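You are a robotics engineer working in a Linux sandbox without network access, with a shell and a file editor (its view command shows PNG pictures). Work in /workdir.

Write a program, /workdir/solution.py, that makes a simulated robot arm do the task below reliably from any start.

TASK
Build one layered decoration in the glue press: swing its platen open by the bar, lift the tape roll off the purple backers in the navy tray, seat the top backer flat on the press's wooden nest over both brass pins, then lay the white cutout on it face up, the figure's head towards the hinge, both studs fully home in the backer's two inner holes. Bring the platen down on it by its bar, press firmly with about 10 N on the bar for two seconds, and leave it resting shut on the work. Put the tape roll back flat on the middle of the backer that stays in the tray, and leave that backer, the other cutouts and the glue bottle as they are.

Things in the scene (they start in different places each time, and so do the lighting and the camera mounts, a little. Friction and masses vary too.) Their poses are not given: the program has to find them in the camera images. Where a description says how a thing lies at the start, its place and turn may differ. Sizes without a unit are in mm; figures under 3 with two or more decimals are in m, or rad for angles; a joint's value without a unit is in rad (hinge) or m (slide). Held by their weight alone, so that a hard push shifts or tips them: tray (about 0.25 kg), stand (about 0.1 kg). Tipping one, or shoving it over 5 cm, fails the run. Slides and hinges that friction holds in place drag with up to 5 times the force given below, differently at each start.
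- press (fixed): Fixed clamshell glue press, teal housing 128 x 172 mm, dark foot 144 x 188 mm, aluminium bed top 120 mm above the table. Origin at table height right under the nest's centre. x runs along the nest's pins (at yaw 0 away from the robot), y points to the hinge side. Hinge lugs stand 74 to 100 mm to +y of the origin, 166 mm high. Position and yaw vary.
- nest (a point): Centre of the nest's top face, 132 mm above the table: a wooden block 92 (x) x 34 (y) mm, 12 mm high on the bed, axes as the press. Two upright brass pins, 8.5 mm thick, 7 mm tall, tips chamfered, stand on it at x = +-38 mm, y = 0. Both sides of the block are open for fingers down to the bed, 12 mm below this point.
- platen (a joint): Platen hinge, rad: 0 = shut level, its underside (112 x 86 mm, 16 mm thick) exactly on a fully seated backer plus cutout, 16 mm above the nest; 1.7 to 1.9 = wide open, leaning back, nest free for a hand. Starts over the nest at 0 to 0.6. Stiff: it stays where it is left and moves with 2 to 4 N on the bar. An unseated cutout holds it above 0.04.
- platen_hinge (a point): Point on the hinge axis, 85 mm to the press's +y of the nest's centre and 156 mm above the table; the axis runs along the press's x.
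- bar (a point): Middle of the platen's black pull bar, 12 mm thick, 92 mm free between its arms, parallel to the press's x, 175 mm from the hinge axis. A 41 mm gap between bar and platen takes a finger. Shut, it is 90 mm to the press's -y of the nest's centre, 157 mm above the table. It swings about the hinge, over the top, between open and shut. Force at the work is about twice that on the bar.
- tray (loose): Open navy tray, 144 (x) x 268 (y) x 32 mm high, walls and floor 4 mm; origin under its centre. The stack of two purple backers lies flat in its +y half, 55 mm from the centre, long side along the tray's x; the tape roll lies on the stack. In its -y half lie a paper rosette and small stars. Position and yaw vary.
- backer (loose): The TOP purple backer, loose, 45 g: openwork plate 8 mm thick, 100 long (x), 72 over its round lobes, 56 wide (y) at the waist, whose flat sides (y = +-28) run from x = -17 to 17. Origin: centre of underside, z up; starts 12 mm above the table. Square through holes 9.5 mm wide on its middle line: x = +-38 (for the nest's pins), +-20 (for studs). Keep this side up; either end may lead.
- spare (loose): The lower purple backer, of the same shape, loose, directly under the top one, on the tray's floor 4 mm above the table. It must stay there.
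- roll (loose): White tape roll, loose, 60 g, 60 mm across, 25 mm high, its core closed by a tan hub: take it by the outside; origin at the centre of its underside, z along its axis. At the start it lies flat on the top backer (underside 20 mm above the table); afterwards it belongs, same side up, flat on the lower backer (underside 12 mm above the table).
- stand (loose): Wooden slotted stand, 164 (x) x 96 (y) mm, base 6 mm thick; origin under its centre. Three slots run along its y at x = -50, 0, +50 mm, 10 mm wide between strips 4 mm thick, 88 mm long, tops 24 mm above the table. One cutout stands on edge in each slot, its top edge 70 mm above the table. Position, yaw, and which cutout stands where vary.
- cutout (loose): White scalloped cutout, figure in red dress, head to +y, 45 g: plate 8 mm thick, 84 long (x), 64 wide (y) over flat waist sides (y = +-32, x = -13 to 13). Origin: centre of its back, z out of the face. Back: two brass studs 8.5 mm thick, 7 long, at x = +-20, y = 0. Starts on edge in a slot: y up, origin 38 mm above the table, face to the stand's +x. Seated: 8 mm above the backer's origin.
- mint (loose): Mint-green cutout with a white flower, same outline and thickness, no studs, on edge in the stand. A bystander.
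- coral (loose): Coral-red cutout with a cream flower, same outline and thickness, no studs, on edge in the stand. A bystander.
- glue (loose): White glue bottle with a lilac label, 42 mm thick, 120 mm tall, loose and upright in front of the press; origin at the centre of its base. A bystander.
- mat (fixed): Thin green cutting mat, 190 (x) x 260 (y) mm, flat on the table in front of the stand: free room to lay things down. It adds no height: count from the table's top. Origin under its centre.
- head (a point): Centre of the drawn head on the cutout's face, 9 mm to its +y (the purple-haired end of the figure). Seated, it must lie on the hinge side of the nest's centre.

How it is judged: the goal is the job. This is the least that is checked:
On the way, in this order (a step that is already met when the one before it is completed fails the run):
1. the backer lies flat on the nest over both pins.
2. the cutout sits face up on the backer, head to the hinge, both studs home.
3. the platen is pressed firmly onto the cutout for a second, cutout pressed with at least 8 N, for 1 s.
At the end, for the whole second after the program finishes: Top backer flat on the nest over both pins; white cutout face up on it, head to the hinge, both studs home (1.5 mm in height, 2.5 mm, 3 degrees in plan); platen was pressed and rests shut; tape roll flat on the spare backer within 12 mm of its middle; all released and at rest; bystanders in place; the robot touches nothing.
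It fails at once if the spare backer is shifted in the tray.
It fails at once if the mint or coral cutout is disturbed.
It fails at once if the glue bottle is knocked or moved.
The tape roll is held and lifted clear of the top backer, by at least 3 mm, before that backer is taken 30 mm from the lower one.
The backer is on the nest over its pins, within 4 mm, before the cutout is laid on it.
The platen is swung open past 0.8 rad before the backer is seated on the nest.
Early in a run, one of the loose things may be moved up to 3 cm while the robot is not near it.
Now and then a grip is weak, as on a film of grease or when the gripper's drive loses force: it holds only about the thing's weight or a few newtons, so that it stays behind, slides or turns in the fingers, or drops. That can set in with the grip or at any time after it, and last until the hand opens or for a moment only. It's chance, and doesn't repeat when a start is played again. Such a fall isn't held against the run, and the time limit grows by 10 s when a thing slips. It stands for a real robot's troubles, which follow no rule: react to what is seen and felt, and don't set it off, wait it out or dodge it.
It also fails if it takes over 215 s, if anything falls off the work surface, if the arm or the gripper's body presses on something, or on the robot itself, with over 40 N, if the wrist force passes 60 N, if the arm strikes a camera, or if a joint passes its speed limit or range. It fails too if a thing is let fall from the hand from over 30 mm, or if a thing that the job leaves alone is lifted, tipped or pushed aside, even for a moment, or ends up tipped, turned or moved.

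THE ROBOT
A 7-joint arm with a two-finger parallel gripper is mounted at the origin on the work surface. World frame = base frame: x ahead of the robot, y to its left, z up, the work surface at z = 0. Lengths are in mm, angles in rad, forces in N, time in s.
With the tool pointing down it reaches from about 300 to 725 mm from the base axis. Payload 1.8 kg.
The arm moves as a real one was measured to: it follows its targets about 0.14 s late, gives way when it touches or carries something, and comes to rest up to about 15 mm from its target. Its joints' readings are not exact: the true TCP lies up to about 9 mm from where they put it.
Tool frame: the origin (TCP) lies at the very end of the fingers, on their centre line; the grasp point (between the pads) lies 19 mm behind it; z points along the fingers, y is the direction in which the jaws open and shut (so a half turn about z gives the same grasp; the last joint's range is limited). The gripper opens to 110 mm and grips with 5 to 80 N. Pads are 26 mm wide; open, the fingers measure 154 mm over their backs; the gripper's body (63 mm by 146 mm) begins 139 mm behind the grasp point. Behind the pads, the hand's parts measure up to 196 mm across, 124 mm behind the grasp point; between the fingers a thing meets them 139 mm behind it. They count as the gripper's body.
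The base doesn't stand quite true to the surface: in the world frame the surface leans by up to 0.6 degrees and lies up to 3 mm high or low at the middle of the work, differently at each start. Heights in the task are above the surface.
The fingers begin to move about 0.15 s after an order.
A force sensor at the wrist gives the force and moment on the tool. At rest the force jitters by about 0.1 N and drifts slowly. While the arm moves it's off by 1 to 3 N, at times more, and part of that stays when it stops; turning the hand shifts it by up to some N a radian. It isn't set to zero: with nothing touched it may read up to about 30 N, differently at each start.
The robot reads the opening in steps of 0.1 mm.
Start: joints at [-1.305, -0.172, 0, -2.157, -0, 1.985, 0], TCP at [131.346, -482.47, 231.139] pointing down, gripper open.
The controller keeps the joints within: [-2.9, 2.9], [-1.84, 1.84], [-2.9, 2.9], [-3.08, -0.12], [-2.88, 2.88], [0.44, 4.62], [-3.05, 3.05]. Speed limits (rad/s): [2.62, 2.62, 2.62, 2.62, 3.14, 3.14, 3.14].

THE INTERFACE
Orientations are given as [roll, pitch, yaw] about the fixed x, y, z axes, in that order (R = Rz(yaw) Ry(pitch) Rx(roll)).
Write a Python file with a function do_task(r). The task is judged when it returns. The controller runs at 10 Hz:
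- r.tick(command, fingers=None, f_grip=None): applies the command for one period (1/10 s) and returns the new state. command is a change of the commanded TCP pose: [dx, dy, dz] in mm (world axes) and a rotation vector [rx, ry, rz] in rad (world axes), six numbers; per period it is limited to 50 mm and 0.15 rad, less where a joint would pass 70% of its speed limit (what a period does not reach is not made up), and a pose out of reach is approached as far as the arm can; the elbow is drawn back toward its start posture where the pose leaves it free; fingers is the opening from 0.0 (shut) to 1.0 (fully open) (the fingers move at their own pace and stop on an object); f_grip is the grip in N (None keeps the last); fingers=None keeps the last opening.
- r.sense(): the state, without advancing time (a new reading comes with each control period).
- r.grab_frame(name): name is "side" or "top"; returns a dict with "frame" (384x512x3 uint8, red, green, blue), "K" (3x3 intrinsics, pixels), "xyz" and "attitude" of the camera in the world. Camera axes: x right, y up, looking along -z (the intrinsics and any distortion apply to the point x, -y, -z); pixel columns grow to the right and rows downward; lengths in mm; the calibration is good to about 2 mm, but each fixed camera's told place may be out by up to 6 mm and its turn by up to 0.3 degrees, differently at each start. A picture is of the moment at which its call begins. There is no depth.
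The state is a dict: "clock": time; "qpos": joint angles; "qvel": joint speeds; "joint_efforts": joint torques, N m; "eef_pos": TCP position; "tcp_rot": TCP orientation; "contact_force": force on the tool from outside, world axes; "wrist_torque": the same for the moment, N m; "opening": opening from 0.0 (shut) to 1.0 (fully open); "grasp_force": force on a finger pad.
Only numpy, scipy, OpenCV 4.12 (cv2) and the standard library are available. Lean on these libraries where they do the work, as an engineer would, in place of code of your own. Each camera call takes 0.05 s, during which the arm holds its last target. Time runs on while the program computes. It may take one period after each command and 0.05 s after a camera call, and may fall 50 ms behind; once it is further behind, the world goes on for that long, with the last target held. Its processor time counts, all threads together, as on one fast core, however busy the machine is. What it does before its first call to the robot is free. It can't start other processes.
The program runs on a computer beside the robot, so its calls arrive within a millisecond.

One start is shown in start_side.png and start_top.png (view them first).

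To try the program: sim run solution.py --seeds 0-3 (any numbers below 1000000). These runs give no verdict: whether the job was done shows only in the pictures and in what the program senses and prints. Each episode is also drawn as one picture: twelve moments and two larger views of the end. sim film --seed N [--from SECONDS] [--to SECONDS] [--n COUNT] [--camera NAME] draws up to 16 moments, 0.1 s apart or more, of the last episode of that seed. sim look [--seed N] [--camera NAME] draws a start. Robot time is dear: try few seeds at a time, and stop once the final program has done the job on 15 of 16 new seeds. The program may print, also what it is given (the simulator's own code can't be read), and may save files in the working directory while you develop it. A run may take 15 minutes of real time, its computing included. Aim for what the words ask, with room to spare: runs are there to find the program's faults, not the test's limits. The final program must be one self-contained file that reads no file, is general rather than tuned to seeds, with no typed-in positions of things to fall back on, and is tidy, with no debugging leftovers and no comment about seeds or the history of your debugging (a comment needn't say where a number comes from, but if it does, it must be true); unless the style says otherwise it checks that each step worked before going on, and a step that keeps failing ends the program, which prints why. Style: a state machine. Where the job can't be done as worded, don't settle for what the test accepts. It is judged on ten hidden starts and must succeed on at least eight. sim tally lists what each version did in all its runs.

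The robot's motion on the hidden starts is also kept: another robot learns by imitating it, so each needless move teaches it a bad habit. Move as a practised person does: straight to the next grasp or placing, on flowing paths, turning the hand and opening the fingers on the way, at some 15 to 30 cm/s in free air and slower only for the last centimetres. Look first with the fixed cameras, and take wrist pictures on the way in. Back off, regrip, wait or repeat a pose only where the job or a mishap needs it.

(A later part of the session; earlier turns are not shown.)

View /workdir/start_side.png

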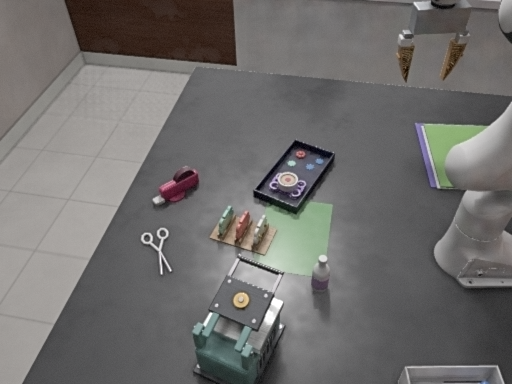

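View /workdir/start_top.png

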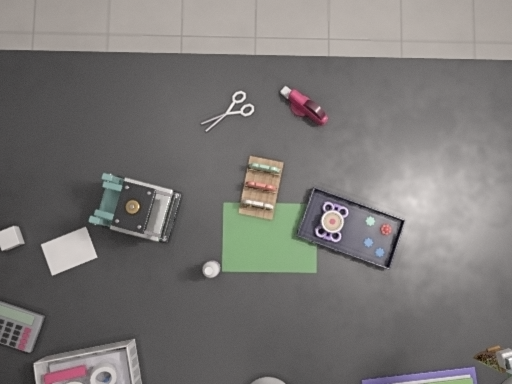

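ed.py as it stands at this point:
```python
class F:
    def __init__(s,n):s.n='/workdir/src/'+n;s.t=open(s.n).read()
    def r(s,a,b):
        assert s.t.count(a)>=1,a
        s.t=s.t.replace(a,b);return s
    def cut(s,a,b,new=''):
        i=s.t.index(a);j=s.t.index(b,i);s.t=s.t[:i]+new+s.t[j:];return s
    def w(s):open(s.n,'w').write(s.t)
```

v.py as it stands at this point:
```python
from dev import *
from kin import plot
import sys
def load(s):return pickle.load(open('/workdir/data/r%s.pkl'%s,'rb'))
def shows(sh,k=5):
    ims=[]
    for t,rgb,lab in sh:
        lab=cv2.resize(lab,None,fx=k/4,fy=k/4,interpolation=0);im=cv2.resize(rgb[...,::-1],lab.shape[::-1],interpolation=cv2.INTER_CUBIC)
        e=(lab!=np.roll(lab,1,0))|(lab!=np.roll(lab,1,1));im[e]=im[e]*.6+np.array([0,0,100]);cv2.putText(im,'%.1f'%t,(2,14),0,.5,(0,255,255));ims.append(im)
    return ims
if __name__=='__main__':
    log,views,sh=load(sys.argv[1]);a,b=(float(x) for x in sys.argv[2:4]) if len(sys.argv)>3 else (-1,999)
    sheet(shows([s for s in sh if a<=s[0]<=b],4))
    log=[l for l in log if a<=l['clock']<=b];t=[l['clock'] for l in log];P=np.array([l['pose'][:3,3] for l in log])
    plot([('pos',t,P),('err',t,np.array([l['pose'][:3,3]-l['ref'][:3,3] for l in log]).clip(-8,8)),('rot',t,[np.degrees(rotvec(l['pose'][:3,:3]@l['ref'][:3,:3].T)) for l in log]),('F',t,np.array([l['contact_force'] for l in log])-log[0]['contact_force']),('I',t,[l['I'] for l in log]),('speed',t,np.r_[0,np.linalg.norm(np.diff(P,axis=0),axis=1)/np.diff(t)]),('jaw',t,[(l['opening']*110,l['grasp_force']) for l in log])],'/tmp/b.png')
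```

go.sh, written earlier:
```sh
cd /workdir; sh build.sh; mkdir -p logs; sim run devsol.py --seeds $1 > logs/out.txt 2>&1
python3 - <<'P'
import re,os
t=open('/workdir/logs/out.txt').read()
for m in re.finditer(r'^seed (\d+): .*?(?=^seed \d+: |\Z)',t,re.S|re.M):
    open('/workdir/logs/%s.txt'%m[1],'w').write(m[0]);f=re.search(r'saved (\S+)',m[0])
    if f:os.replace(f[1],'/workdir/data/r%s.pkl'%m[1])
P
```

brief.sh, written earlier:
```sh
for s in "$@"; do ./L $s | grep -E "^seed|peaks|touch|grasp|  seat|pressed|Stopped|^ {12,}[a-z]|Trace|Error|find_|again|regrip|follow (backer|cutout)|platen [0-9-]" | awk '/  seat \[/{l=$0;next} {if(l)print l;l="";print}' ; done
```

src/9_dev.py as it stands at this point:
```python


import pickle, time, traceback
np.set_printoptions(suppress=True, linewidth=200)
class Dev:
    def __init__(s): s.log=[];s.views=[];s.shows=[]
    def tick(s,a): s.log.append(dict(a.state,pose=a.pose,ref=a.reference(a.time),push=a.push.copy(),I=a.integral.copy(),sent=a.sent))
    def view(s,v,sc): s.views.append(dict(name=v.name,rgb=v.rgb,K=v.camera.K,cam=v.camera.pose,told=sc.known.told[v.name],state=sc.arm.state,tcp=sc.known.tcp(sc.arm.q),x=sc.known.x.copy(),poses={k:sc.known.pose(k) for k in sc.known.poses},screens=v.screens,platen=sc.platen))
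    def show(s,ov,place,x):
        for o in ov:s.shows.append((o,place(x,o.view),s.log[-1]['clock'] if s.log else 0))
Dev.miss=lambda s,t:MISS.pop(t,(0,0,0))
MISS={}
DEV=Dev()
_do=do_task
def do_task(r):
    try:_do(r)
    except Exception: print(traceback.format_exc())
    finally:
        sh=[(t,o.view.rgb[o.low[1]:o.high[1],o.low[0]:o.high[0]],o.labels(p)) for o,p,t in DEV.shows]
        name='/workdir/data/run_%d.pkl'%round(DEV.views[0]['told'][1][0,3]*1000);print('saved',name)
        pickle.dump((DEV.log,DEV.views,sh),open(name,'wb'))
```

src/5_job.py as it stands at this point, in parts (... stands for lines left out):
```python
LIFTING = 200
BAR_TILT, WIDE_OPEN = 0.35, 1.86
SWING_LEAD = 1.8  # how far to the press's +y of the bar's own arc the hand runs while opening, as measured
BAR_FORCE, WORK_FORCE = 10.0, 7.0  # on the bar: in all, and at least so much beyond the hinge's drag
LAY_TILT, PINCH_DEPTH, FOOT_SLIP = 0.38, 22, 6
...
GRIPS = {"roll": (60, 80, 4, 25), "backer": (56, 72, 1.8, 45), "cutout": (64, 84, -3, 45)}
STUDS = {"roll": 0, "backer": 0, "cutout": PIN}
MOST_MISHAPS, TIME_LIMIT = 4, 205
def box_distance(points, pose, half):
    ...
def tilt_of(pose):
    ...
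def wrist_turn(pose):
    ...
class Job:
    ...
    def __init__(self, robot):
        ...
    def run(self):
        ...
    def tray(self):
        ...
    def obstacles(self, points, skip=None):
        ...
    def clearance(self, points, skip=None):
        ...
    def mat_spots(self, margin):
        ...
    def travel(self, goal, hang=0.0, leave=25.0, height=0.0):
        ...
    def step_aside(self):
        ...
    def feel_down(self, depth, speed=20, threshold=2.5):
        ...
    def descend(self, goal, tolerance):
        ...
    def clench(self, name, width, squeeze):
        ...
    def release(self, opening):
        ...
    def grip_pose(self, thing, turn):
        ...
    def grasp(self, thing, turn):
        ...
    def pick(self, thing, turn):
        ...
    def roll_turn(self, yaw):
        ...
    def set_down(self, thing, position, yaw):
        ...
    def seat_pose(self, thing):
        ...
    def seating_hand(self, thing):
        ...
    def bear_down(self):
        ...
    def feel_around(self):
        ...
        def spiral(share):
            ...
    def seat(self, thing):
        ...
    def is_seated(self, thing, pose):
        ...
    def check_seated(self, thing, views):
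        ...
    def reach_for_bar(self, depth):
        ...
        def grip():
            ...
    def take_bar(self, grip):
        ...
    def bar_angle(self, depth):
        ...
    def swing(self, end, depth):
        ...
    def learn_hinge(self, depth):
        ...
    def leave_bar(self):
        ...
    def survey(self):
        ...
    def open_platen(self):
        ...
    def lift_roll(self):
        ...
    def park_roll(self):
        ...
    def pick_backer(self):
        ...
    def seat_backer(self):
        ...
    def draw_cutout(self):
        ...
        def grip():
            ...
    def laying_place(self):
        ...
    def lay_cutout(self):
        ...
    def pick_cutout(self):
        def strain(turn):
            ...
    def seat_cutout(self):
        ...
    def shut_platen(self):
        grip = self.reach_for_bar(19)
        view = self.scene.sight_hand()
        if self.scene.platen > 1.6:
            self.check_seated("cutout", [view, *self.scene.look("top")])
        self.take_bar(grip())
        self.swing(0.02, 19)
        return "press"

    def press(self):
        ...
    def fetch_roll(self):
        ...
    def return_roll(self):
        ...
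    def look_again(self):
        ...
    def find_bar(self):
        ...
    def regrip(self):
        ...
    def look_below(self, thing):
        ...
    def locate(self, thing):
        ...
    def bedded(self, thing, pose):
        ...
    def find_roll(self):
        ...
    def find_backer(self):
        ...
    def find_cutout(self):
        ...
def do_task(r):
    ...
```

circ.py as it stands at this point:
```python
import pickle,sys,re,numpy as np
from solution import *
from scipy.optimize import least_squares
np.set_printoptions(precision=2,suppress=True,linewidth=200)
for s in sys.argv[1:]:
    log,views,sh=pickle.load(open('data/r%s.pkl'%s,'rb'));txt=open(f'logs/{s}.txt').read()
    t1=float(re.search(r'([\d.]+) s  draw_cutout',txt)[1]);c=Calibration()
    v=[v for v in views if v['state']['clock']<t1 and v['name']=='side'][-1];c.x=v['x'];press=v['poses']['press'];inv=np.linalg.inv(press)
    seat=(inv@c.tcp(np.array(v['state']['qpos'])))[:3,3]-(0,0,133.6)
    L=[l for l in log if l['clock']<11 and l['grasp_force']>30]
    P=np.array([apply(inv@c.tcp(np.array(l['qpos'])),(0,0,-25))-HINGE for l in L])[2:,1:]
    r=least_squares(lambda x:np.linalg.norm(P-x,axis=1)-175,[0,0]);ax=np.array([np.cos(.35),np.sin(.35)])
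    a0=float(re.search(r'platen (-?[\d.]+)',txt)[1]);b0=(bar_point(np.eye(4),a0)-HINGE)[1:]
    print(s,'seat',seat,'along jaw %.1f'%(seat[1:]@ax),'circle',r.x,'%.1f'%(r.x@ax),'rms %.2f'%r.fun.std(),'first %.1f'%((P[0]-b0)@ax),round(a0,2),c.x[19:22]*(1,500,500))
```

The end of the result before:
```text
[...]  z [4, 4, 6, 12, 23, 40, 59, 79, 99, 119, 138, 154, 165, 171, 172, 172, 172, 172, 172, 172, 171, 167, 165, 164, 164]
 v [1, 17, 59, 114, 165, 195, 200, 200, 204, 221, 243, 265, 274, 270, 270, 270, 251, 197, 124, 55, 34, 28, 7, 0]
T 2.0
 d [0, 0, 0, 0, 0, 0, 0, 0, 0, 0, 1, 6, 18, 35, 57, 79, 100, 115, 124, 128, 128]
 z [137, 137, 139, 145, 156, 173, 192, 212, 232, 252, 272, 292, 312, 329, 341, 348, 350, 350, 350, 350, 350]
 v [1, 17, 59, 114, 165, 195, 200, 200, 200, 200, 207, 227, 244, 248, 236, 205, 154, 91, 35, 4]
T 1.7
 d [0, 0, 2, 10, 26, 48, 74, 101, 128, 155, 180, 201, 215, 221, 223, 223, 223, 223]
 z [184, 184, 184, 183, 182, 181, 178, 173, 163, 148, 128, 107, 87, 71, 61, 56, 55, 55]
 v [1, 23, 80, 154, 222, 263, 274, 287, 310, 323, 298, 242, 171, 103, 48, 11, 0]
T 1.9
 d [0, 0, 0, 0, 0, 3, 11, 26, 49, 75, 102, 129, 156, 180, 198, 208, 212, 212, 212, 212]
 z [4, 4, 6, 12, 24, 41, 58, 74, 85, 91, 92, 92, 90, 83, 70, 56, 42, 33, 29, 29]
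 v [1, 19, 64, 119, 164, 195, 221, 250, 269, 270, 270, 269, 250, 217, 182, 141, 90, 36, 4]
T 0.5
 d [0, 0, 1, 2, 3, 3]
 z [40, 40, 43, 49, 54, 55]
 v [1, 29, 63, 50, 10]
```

```bash
cd /workdir && sed -i 's/self.swing(0.02, 19)/self.swing(0.0, 19)/' src/5_job.py && python3 - <<'E'
from ed import F
f=F('9_dev.py')
f.r("MISS={}","MISS={}\nDROP=[]\n#CFG")
f.r("def do_task(r):\n    try:_do(r)","""class Rob:
    def __init__(s,r):s.r=r;s.n=0;s.last=None;s.k=0
    def __getattr__(s,n):return getattr(s.r,n)
    def tick(s,c,fingers=None,f_grip=None):
        import sys
        fr=sys._getframe();st=None
        while fr:
            if fr.f_code.co_name=='run' and 'state' in fr.f_locals:st=fr.f_locals['state']
            fr=fr.f_back
        s.k=s.k+1 if st==s.last else 0;s.last=st
        if DROP and DROP[0][:2]==(st,s.k):s.n=DROP.pop(0)[2];s.op=s.r.sense()['opening']+.06;print('INJECT',st,s.k)
        if s.n:s.n-=1;fingers=s.op
        return s.r.tick(c,fingers=fingers,f_grip=f_grip)
def do_task(r):
    try:_do(Rob(r))""").w()
E
sed -i 's/|search/|search|hinge |INJECT/' brief.sh; sh go.sh 6-7; sh brief.sh 6 7
```

```text
seed 6: ran (111.73 s, 1.38 s of it while the program computed)
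  peaks (forces smoothed over 0.04 s; joint_speed as a share of its limit): {'wrist_N': 13.44, 'joint_speed': 0.64}
    platen 0.001 [((0.94), (1.0)), ((0.97), (1.0))]
    touch [ 509.5 -187.6   22.6] 7.1 1.6
    grasp [-0.03 -0.08  4.25]
    platen 1.864 [((0.96), (1.0)), ((0.94), (1.0))]
    hinge [2.28 3.13] 0.54
    touch [383.7 -46.2   5.5] 6.0 2.3
    follow backer side [ 0.55  1.27  0.    0.    0.   -0.01] 0.89 0.93
    follow backer top [ 0.24 -1.01  0.    0.    0.    0.01] 0.9 1.0
    grasp [-0.05 -0.05  2.  ]
     21.2 s  seat_backer
    touch [513.  312.  135.6] 6.1 0.9
      seat [ 0.65  -0.221  1.433  0.001  0.    -0.   ] [-4.6  5.2 10.8]
    follow backer side [-0.25  0.13  0.    0.    0.   -0.  ] 0.82 0.85
    follow backer top [-0.32  0.1   0.    0.    0.    0.  ] 0.86 1.0
    seated? backer [-0.2  0.1  0. ] -0.001
    seated? backer [-0.6  0.2  0. ] 0.003
      lay [541.64  12.97   0.85 432.26   9.22   0.  ]
    touch [447.   -2.3  40.5] 4.5 0.4
    follow cutout side [  9.02 -10.17   0.     0.     0.     0.17] 0.76 0.85
    grasp [ 0.33 -0.68 -3.17]
     35.2 s  seat_cutout
    touch [512.6 311.3 143.5] 2.7 2.1
      seat [ 0.154 -1.658  4.278 -0.001  0.001  0.002] [-4.1  5.9  8.1]
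             the cutout does not go home
     48.4 s  regrip
      lay [543.47  12.83   0.85 432.12  20.65   0.  ]
    touch [432.8  20.6   3.7] 6.0 1.4
     51.6 s  find_cutout
    follow cutout side [-0.06 -1.75  0.    0.    0.   -0.12] 0.88 0.65
    grasp [ 0.1  -0.03 -2.73]
     53.5 s  seat_cutout
    touch [512.6 311.2 143.8] 2.6 2.3
      seat [ 0.325 -1.219  5.007 -0.001  0.001  0.002] [-3.5  5.8  5.8]
             the cutout does not go home
     66.5 s  regrip
      lay [545.29  12.73   0.85 432.12  20.65   0.  ]
    touch [433.2  20.7   4.1] 5.4 1.5
     69.7 s  find_cutout
    follow cutout side [ 0.44  0.11  0.    0.    0.   -0.1 ] 0.88 0.66
    grasp [ 0.2   0.   -2.73]
     71.5 s  seat_cutout
    touch [512.3 311.3 143.4] 2.9 2.2
      seat [ 0.44  -1.303  4.439 -0.001  0.001  0.002] [-4.1  5.7  8.5]
             the cutout does not go home
     84.6 s  regrip
      lay [545.44  12.73   0.85 432.12  20.65   0.  ]
    touch [433.   20.6   4.1] 5.9 1.4
     87.8 s  find_cutout
    follow cutout side [ 0.46  0.09  0.    0.    0.   -0.08] 0.88 0.67
    grasp [ 0.25  0.02 -2.75]
     89.7 s  seat_cutout
    touch [512.2 311.5 142.2] 2.9 2.7
      seat [-0.152 -0.446 -0.249 -0.003  0.001  0.01 ] [-3.7  5.7  8.2]
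    follow cutout side [-0.1   0.6   0.    0.    0.   -0.02] 0.95 0.82
    follow cutout top [-0.71  0.23  0.    0.    0.   -0.01] 0.91 1.0
    seated? cutout [-0.1  0.6  0. ] -0.018
    seated? cutout [-0.8  0.8  0. ] -0.028
             pressed with 13.3 N, the hinge's drag being 6.2 N
    grasp [-0.68 -0.24  3.76]
    follow backer side [ 1.68 -0.89  0.    0.    0.   -0.02] 0.84 0.92
    follow backer top [ 0.2  -1.18  0.    0.    0.    0.01] 0.89 1.0
    platen -0.007 [((0.94), (1.0)), ((0.97), (1.0))]
    touch [ 514.4 -184.8   22.3] 5.3 -0.1
    The decoration is pressed and the roll is back.
seed 7: ran (61.02 s, 1.82 s of it while the program computed)
  peaks (forces smoothed over 0.04 s; joint_speed as a share of its limit): {'wrist_N': 14.27, 'joint_speed': 0.64}
    platen 0.527 [((0.95), (1.0)), ((0.95), (1.0))]
    touch [ 551.3 -215.3   21.5] 5.8 0.5
    grasp [0.01 0.02 4.11]
    platen 1.867 [((0.96), (1.0)), ((0.94), (1.0))]
    hinge [6.42 4.67] 0.39
    touch [398.6 -99.    3.6] 3.7 0.3
    follow backer side [-0.16  0.54  0.    0.    0.   -0.01] 0.88 1.0
    follow backer top [ 0.3  -0.54  0.    0.    0.    0.01] 0.91 0.95
    grasp [0.02 0.17 2.03]
     20.8 s  seat_backer
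    touch [562.1 297.3 137.6] 4.7 1.3
      seat [ 1.089 -0.638  3.434  0.001  0.    -0.   ] [ 0.8 -4.3  7.1]
    follow backer side [-0.03  0.82  0.    0.    0.    0.  ] 0.84 0.95
    follow backer top [-0.33 -0.6   0.    0.    0.    0.01] 0.85 1.0
    seated? backer [-0.   0.8  0. ] 0.001
    seated? backer [-0.4  0.2  0. ] 0.01
      lay [225.4   29.17   0.55 411.2   21.35   0.  ]
    touch [423.6   4.6  39.2] 2.6 1.3
    follow cutout side [  6.3  -10.44   0.     0.     0.     0.04] 0.91 0.6
    grasp [-0.3  -0.32 -3.14]
     34.7 s  seat_cutout
    touch [562.  296.2 139.6] 3.4 1.1
      seat [ 0.449 -0.188  0.046 -0.    -0.     0.   ] [-0.5 -4.7 10.6]
    follow cutout side [-0.28  0.9   0.    0.    0.   -0.01] 0.94 0.98
    follow cutout top [-0.41 -0.15  0.    0.    0.   -0.  ] 0.89 1.0
    seated? cutout [-0.3  0.9  0. ] -0.012
    seated? cutout [-0.7  0.8  0. ] -0.014
             pressed with 13.0 N, the hinge's drag being 6.3 N
    grasp [-0.5   0.19  3.77]
    follow backer side [0.1  2.83 0.   0.   0.   0.  ] 0.87 1.0
    follow backer top [ 0.26 -1.8   0.    0.    0.    0.  ] 0.91 0.95
    platen -0.006 [((0.95), (1.0)), ((0.95), (1.0))]
             the roll slipped out of the fingers
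     53.6 s  find_roll
    grasp [-0.19 -0.54  4.14]
    follow backer side [-0.17  1.02  0.    0.    0.   -0.  ] 0.87 1.0
    follow backer top [ 0.19 -1.53  0.    0.    0.    0.  ] 0.91 0.94
    platen -0.006 [((0.95), (1.0)), ((0.95), (1.0))]
    touch [ 544.6 -215.6   16.1] 2.8 1.5
    The decoration is pressed and the roll is back.
seed 6 drawn, picture: /workdir/pics/film_22_6.png
seed 7 drawn, picture: /workdir/pics/film_22_7.png
```

```bash
cd /workdir && ./L 6 | sed -n '/ lay_cutout/,/regrip/p' | cut -c1-150 | awk '/spiral/{n++; if(n%3)next}1'; ./L 6 | tail -12; python3 - <<'E'
from v import *
import re
for s in(6,7):
    log,views,sh=load(s);txt=open(f'logs/{s}.txt').read();t0=float(re.search(r'([\d.]+) s  seat_cutout',txt)[1])
    for l in log:
        if t0-3.3<l['clock']<t0:print(round(l['clock'],1),l['pose'][:3,3].round(1),round(np.arccos(-l['pose'][2,2]),2),round(l['opening']*110,1),round(l['grasp_force'],1),np.round(l['contact_force'],1))
log,views,sh=load(6)
for l in log[-26:]:print(round(l['clock'],1),l['pose'][:3,3].round(1),l['ref'][:3,3].round(1),round(l['opening']*110,1),round(l['grasp_force'],1),np.round(l['contact_force'],1))
E
python3 v.py 6 33 72
```

View /workdir/pics/film_22_6.png

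```text
     29.8 s  lay_cutout
      lay [541.64  12.97   0.85 432.26   9.22   0.  ]
    touch [447.   -2.3  40.5] 4.5 0.4
    hand [435.   6.  13.] [ 0.7 -0.1] 0.81 1.0
      update [-0.29 -0.03] [0.36 0.44]
    follow cutout side [  9.02 -10.17   0.     0.     0.     0.17] 0.76 0.85
    cutout [('side', ([445.8,  -4.9,   7. ]), (1.017))]
      update [-0.05 -0.04] [11.22  8.79]
    clench 61.1 45.0
    grasp [ 0.33 -0.68 -3.17]
     35.2 s  seat_cutout
    hand [512. 311. 166.] [-0.1  0.1] 0.73 1.0
      update [0.07 0.03] [0.37 0.5 ]
    touch [512.6 311.3 143.5] 2.7 2.1
      seat [ 0.436 -0.833  5.488 -0.002 -0.001  0.002] [-3.1  5.8  5.2]
      seat [ 0.144 -1.536  4.633 -0.002  0.001  0.002] [-3.5  6.4  6.6]
      seat [ 0.158 -1.636  4.38  -0.001  0.001  0.002] [-4.   6.2  7.8]
      seat [ 0.151 -1.66   4.287 -0.001  0.001  0.002] [-4.2  5.6  8.5]
      seat [ 0.154 -1.658  4.278 -0.001  0.001  0.002] [-4.1  5.9  8.1]
      spiral [ 0.32 -1.81  4.92  0.   -0.    0.01] [-0.8 -2.2] [-3.4  6.6  4.9]
      spiral [ 0.5  -1.73  5.11  0.   -0.    0.01] [ 1.2 -2.9] [-3.5  6.5  4.2]
      spiral [ 0.84 -1.82  5.11 -0.    0.   -0.01] [ 1.9 -0.7] [-4.   5.6  5.2]
      spiral [ 0.79 -1.71  5.04 -0.    0.   -0.01] [0.1 0.7] [-3.6  4.4  5.2]
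      spiral [ 0.44 -1.44  4.82 -0.   -0.    0.01] [-2.  -0.2] [-2.4  4.8  4.8]
      spiral [-0.3  -1.53  4.82  0.   -0.    0.01] [-2.6 -2.4] [-1.7  6.   3.7]
      spiral [-0.29 -2.05  4.93  0.   -0.   -0.01] [-1.3 -4.4] [-2.5  6.3  4.7]
      spiral [-0.15 -2.77  5.21  0.   -0.   -0.01] [ 1.  -4.9] [-2.7  6.8  4.5]
      spiral [ 0.17 -3.93  5.26 -0.    0.    0.01] [ 3.  -3.7] [-4.2  6.   4.8]
      spiral [ 2.19 -3.22  5.09 -0.    0.    0.01] [ 3.9 -1.6] [-4.1  5.7  5. ]
      spiral [ 2.46 -1.73  5.   -0.    0.   -0.01] [3.3 0.7] [-4.   3.9  5.2]
      spiral [ 2.34 -1.5   4.99 -0.    0.   -0.01] [1.4 2.2] [-2.9  2.5  5.3]
      spiral [ 1.67 -0.98  4.77 -0.    0.    0.01] [-0.9  2.5] [-2.   2.1  5.2]
      spiral [-0.46 -0.6   4.67 -0.   -0.    0.01] [-3.   1.4] [-0.7  1.7  4.5]
      spiral [-0.75 -1.09  4.72 -0.   -0.01 -0.  ] [-4.3 -0.6] [0.2 3.5 4. ]
      spiral [-0.96 -1.54  4.77 -0.   -0.01 -0.01] [-4.4 -2.9] [1.  4.7 3.5]
      spiral [-1.03 -1.82  4.84  0.   -0.    0.  ] [-3.3 -5.1] [1.  6.2 3.2]
      spiral [-0.9  -2.38  4.95  0.   -0.    0.01] [-1.4 -6.4] [-0.1  6.9  3.4]
      spiral [-0.63 -3.16  4.99  0.   -0.    0.  ] [ 0.9 -6.8] [-1.6  7.1  4.3]
      spiral [-0.5  -4.58  5.23  0.    0.   -0.01] [ 3.2 -6. ] [-2.5  7.5  4.1]
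      spiral [ 0.17 -4.5   5.49 -0.    0.01 -0.  ] [ 4.9 -4.3] [-3.8  6.6  5. ]
      spiral [ 2.48 -3.51  5.19 -0.    0.    0.01] [ 5.7 -2.1] [-4.3  5.7  5.2]
      spiral [ 2.82 -2.09  5.08 -0.    0.    0.  ] [5.5 0.3] [-4.8  4.8  5.3]
      spiral [ 2.85 -1.33  5.03 -0.    0.   -0.01] [4.4 2.3] [-5.2  2.7  5.6]
      spiral [ 2.71 -1.08  5.03 -0.    0.   -0.01] [2.5 3.8] [-4.3  1.   5.7]
      spiral [ 2.14 -0.43  4.89 -0.01  0.    0.01] [0.2 4.4] [-2.1  0.1  5.4]
      spiral [ 1.51 -0.27  4.72 -0.    0.    0.01] [-2.2  4. ] [-1.2 -1.   5.7]
      spiral [-0.76 -0.49  4.7  -0.   -0.   -0.01] [-4.2  2.8] [-0.  -1.8  5.4]
      spiral [-0.94 -0.64  4.71 -0.   -0.01 -0.01] [-5.7  1. ] [ 1.2 -0.7  4.7]
      spiral [-1.15 -0.7   4.71 -0.   -0.01  0.01] [-6.3 -1.3] [2.4 1.9 3.3]
             the cutout does not go home
     48.4 s  regrip
    follow backer side [ 1.68 -0.89  0.    0.    0.   -0.02] 0.84 0.92
    follow backer top [ 0.2  -1.18  0.    0.    0.    0.01] 0.89 1.0
    spare [('side', ([ 513.9, -184.1,    4. ]), (-0.032)), ('top', ([ 514.1, -185.2,    4. ]), (-0.027))]
      update [0. 0.] [10.13  7.19]
      update [-0.42  0.07] [0.9  0.62]
    platen -0.007 [((0.94), (1.0)), ((0.97), (1.0))]
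    107.2 s  return_roll
    touch [ 514.4 -184.8   22.3] 5.3 -0.1
      update [6.57] [1.04]
    follow roll side [-0.58  1.31  0.    0.    0.    0.56] 0.83 0.95
    The decoration is pressed and the roll is back.
    saved /workdir/data/run_370720.pkl
32.0 [447.2  -2.2  45.1] 0.37 6.5 25.0 [-3.5  5.5  0.3]
32.1 [447.   -2.1  43.8] 0.38 6.5 25.0 [-3.   5.7  0.7]
32.2 [446.9  -2.2  42.2] 0.38 6.5 25.0 [-3.7  5.6  0.4]
32.3 [447.   -2.3  40.5] 0.38 6.6 25.0 [-5.2  5.5  4.6]
32.4 [448.6  -2.5  40.6] 0.38 6.5 25.0 [-3.3  5.4  1.3]
32.5 [448.7  -3.3  40.5] 0.38 12.1 0.0 [-3.3  5.8  1. ]
32.6 [447.7  -5.   39.3] 0.36 21.9 0.1 [-3.9  5.8  0.9]
32.7 [445.8  -5.5  36.3] 0.34 33.1 0.1 [-3.1  5.4 -0.1]
32.8 [443.4  -3.6  32. ] 0.3 44.5 0.1 [-2.9  6.1 -0.9]
32.9 [440.9  -0.4  27. ] 0.26 55.8 0.0 [-3.1  6.6  0.3]
33.0 [438.8   2.5  22.2] 0.22 67.1 0.0 [-3.3  6.8  1.3]
33.1 [437.2   4.4  18.1] 0.19 78.4 0.0 [-2.8  5.3  1. ]
33.2 [436.2   5.3  15.2] 0.16 83.4 0.0 [-3.5  5.5  1.1]
33.3 [435.7   5.7  13.7] 0.15 84.0 0.0 [-3.6  5.3  1.3]
33.4 [435.5   6.   13.4] 0.15 84.0 0.0 [-3.6  5.3  1. ]
33.5 [435.2   6.4  13.4] 0.15 84.0 0.0 [-3.5  5.9  0.7]
33.6 [435.3   5.9  13.3] 0.14 84.0 0.0 [-4.5  6.5  1. ]
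33.8 [436.9   4.   12.6] 0.12 84.0 0.0 [-3.   6.7  0. ]
33.9 [439.8   1.   10.8] 0.08 84.0 0.0 [-2.7  5.2  0.7]
34.0 [442.9  -1.3   8.2] 0.05 84.0 0.0 [-2.5  4.7  1.5]
34.0 [445.1  -2.2   5.2] 0.02 84.0 0.0 [-2.8  5.2  1.1]
34.1 [445.9  -2.6   3. ] 0.0 84.0 0.0 [-2.8  5.   0.4]
34.2 [445.7  -3.    2.3] 0.0 84.0 0.0 [-2.9  4.9 -0.2]
34.4 [445.9  -3.8   2.5] 0.0 84.0 0.0 [-3.3  5.5  0.8]
34.5 [446.1  -4.6   2.7] 0.0 84.0 0.0 [-3.2  5.7  0.6]
34.5 [446.2  -5.    2.9] 0.0 84.0 0.0 [-3.1  5.6  0.6]
34.6 [446.2  -5.1   3.2] 0.0 84.0 0.0 [-3.3  5.7  0.7]
34.8 [446.2  -5.1   3.4] 0.0 84.0 0.0 [-3.2  5.6  0.7]
34.9 [446.2  -5.2   3.7] 0.0 84.0 0.0 [-3.4  5.5  0.7]
35.0 [446.2  -5.4   3.8] 0.0 75.9 0.0 [-3.5  5.4  0.5]
35.0 [446.2  -5.5   3.9] 0.0 65.2 0.8 [-3.4  5.2  0.4]
35.1 [446.   -5.5   3.8] 0.0 61.1 45.0 [-3.2  5.3  0.8]
31.5 [423.1   6.9  43.8] 0.38 6.6 25.0 [ 0.8 -3.9 -0.2]
31.6 [423.1   6.1  42. ] 0.38 6.6 25.0 [ 0.6 -4.   0. ]
31.7 [422.7   5.2  39.8] 0.38 6.6 25.0 [ 0.2 -4.2  0. ]
31.8 [423.6   4.6  39.2] 0.38 6.6 25.0 [ 0.1 -4.1  2.4]
31.9 [423.9   3.8  39.1] 0.38 6.6 25.0 [ 0.3 -3.   2.7]
32.0 [423.4   3.4  38.7] 0.37 12.1 0.0 [ 0.7 -3.6 -0.1]
32.1 [421.9   3.1  37. ] 0.36 21.9 0.1 [ 0.  -4.1  0.7]
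32.2 [420.3   4.5  34.1] 0.33 33.1 0.1 [-0.2 -3.2 -0.4]
32.3 [418.    7.7  29.9] 0.29 44.5 0.1 [ 0.5 -3.9 -0.7]
32.4 [416.1  11.2  25.3] 0.25 55.8 0.0 [-0.2 -4.5  0.5]
32.5 [415.2  14.1  21.4] 0.21 67.1 0.0 [ 0.8 -3.3  0.6]
32.6 [414.7  15.9  17.9] 0.18 78.4 0.0 [ 0.2 -3.9 -0.6]
32.7 [414.2  16.7  15.3] 0.16 83.4 0.0 [ 0.6 -4.6  1.1]
32.8 [413.7  17.   13.9] 0.15 84.0 0.0 [ 0.6 -4.4 -0.1]
32.9 [413.5  17.3  13.5] 0.15 84.0 0.0 [ 0.8 -4.1  0.4]
33.0 [412.7  17.9  13.3] 0.15 84.0 0.0 [ 0.3 -3.9  0.5]
33.1 [413.   17.7  13.1] 0.14 84.0 0.0 [-0.3 -3.5  0.8]
33.2 [414.   15.7  12.2] 0.12 84.0 0.0 [-0.3 -3.5  0.6]
33.3 [416.1  12.3  10.6] 0.08 84.0 0.0 [ 1.  -4.7 -0. ]
33.4 [418.5   9.6   8.1] 0.04 84.0 0.0 [ 2.1 -4.7 -0.5]
33.5 [420.1   8.    5.4] 0.02 84.0 0.0 [ 1.7 -5.6  0.4]
33.6 [420.5   7.5   3.4] 0.0 84.0 0.0 [ 0.7 -4.8  0.7]
33.7 [420.4   7.3   2.7] 0.0 84.0 0.0 [ 0.4 -4.1  0.1]
33.8 [420.5   6.7   2.9] 0.0 84.0 0.0 [ 0.3 -4.5  0.9]
33.9 [420.6   6.2   3. ] 0.0 84.0 0.0 [ 0.4 -4.3  0.3]
34.0 [420.7   6.1   3. ] 0.0 84.0 0.0 [ 0.5 -4.3  0.2]
34.1 [420.7   6.1   3.1] 0.0 84.0 0.0 [ 0.4 -4.3  0.7]
34.2 [420.7   6.1   3.3] 0.0 84.0 0.0 [ 0.4 -4.3  0.6]
34.3 [420.7   6.1   3.6] 0.0 84.0 0.0 [ 0.5 -4.4  0.5]
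34.4 [420.7   6.1   3.8] 0.0 75.9 0.0 [ 0.8 -4.2  0.4]
34.5 [420.7   6.1   3.9] 0.0 65.2 0.0 [ 0.5 -4.3  0.4]
34.6 [420.6   6.    3.9] 0.0 60.9 45.0 [ 0.6 -4.1  0.4]
107.9 [386.4 -48.7  24.8] [386.  -48.8  26.2] 57.3 25.0 [-3.8  7.3 -1.1]
108.0 [394.5 -55.7  38.6] [392.6 -55.7  39.2] 57.3 25.0 [-3.5  7.1  1.5]
108.1 [406.3 -67.9  49.2] [404.2 -68.1  48.9] 57.3 25.0 [-4.2  6.6  1.7]
108.2 [421.  -84.4  55.3] [420.3 -85.1  53.2] 57.3 25.0 [-4.2  8.3 -0. ]
108.3 [ 438.  -104.3   56.9] [ 438.6 -104.5   53.8] 57.3 25.0 [-0.7  6.2  1. ]
108.4 [ 456.1 -124.3   56.1] [ 457.1 -124.1   53.8] 57.3 25.0 [-2.6  5.3 -0.5]
108.5 [ 474.5 -143.9   54.3] [ 475.5 -143.6   53.8] 57.3 25.0 [-3.1  4.9  0.3]
108.6 [ 490.9 -161.8   52.3] [ 492.1 -161.1   53.8] 57.3 25.0 [-2.   3.2 -0.6]
108.7 [ 503.2 -175.1   50.5] [ 504.4 -174.2   53.7] 57.3 25.0 [-2.   4.6 -0.2]
108.8 [ 510.3 -182.5   47.3] [ 511.6 -181.9   51.1] 57.3 25.0 [-1.9  5.4  1.8]
108.9 [ 513.  -184.6   41. ] [ 514.4 -184.7   43.5] 57.3 25.0 [-2.9  5.3  0.6]
109.0 [ 514.  -184.4   33.5] [ 514.7 -185.1   34.1] 58.3 5.9 [-3.   6.4  0. ]
109.1 [ 514.8 -184.2   27.4] [ 514.7 -185.1   27.1] 55.8 25.0 [-2.8  6.2 -1. ]
109.2 [ 514.6 -184.4   24.1] [ 514.7 -185.1   24.5] 55.8 25.0 [-2.4  6.3 -0.4]
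109.3 [ 514.4 -184.8   22.3] [ 514.7 -185.1   22.5] 55.9 25.0 [-4.6  7.   5.3]
109.4 [ 514.8 -185.    22.4] [ 514.7 -185.1   22.3] 55.8 25.0 [-2.8  6.6  2.3]
109.5 [ 514.7 -185.    22.4] [ 514.7 -185.1   22.3] 64.9 0.0 [-3.4  6.6  0.9]
109.6 [ 514.7 -184.9   22.4] [ 514.7 -185.1   22.3] 78.2 0.0 [-3.   6.3  0.6]
109.7 [ 515.  -184.7   22.6] [ 514.7 -184.9   22.5] 79.8 0.0 [-3.   6.4  0.2]
109.8 [ 515.3 -184.1   25.7] [ 514.7 -184.9   25.7] 80.0 0.0 [-3.5  7.6 -0.5]
109.9 [ 516.1 -183.7   36. ] [ 514.7 -184.9   35.8] 80.0 0.0 [-2.2  5.8 -0.2]
110.0 [ 516.9 -184.    53.1] [ 514.7 -184.9   52.3] 80.0 0.0 [-2.1  5.9  0.1]
110.1 [ 516.8 -184.4   71.9] [ 514.7 -184.9   70.4] 80.0 0.0 [-4.   4.6  2.4]
110.2 [ 515.6 -184.8   85.8] [ 514.7 -184.9   84.4] 80.0 0.0 [-2.4  5.1  1. ]
110.3 [ 514.2 -184.9   91.9] [ 514.7 -184.9   91.2] 80.0 0.0 [-2.9  6.4  2.1]
110.4 [ 513.5 -184.7   92.3] [ 514.7 -184.9   92.4] 80.0 0.0 [-3.2  6.3  0.9]
```

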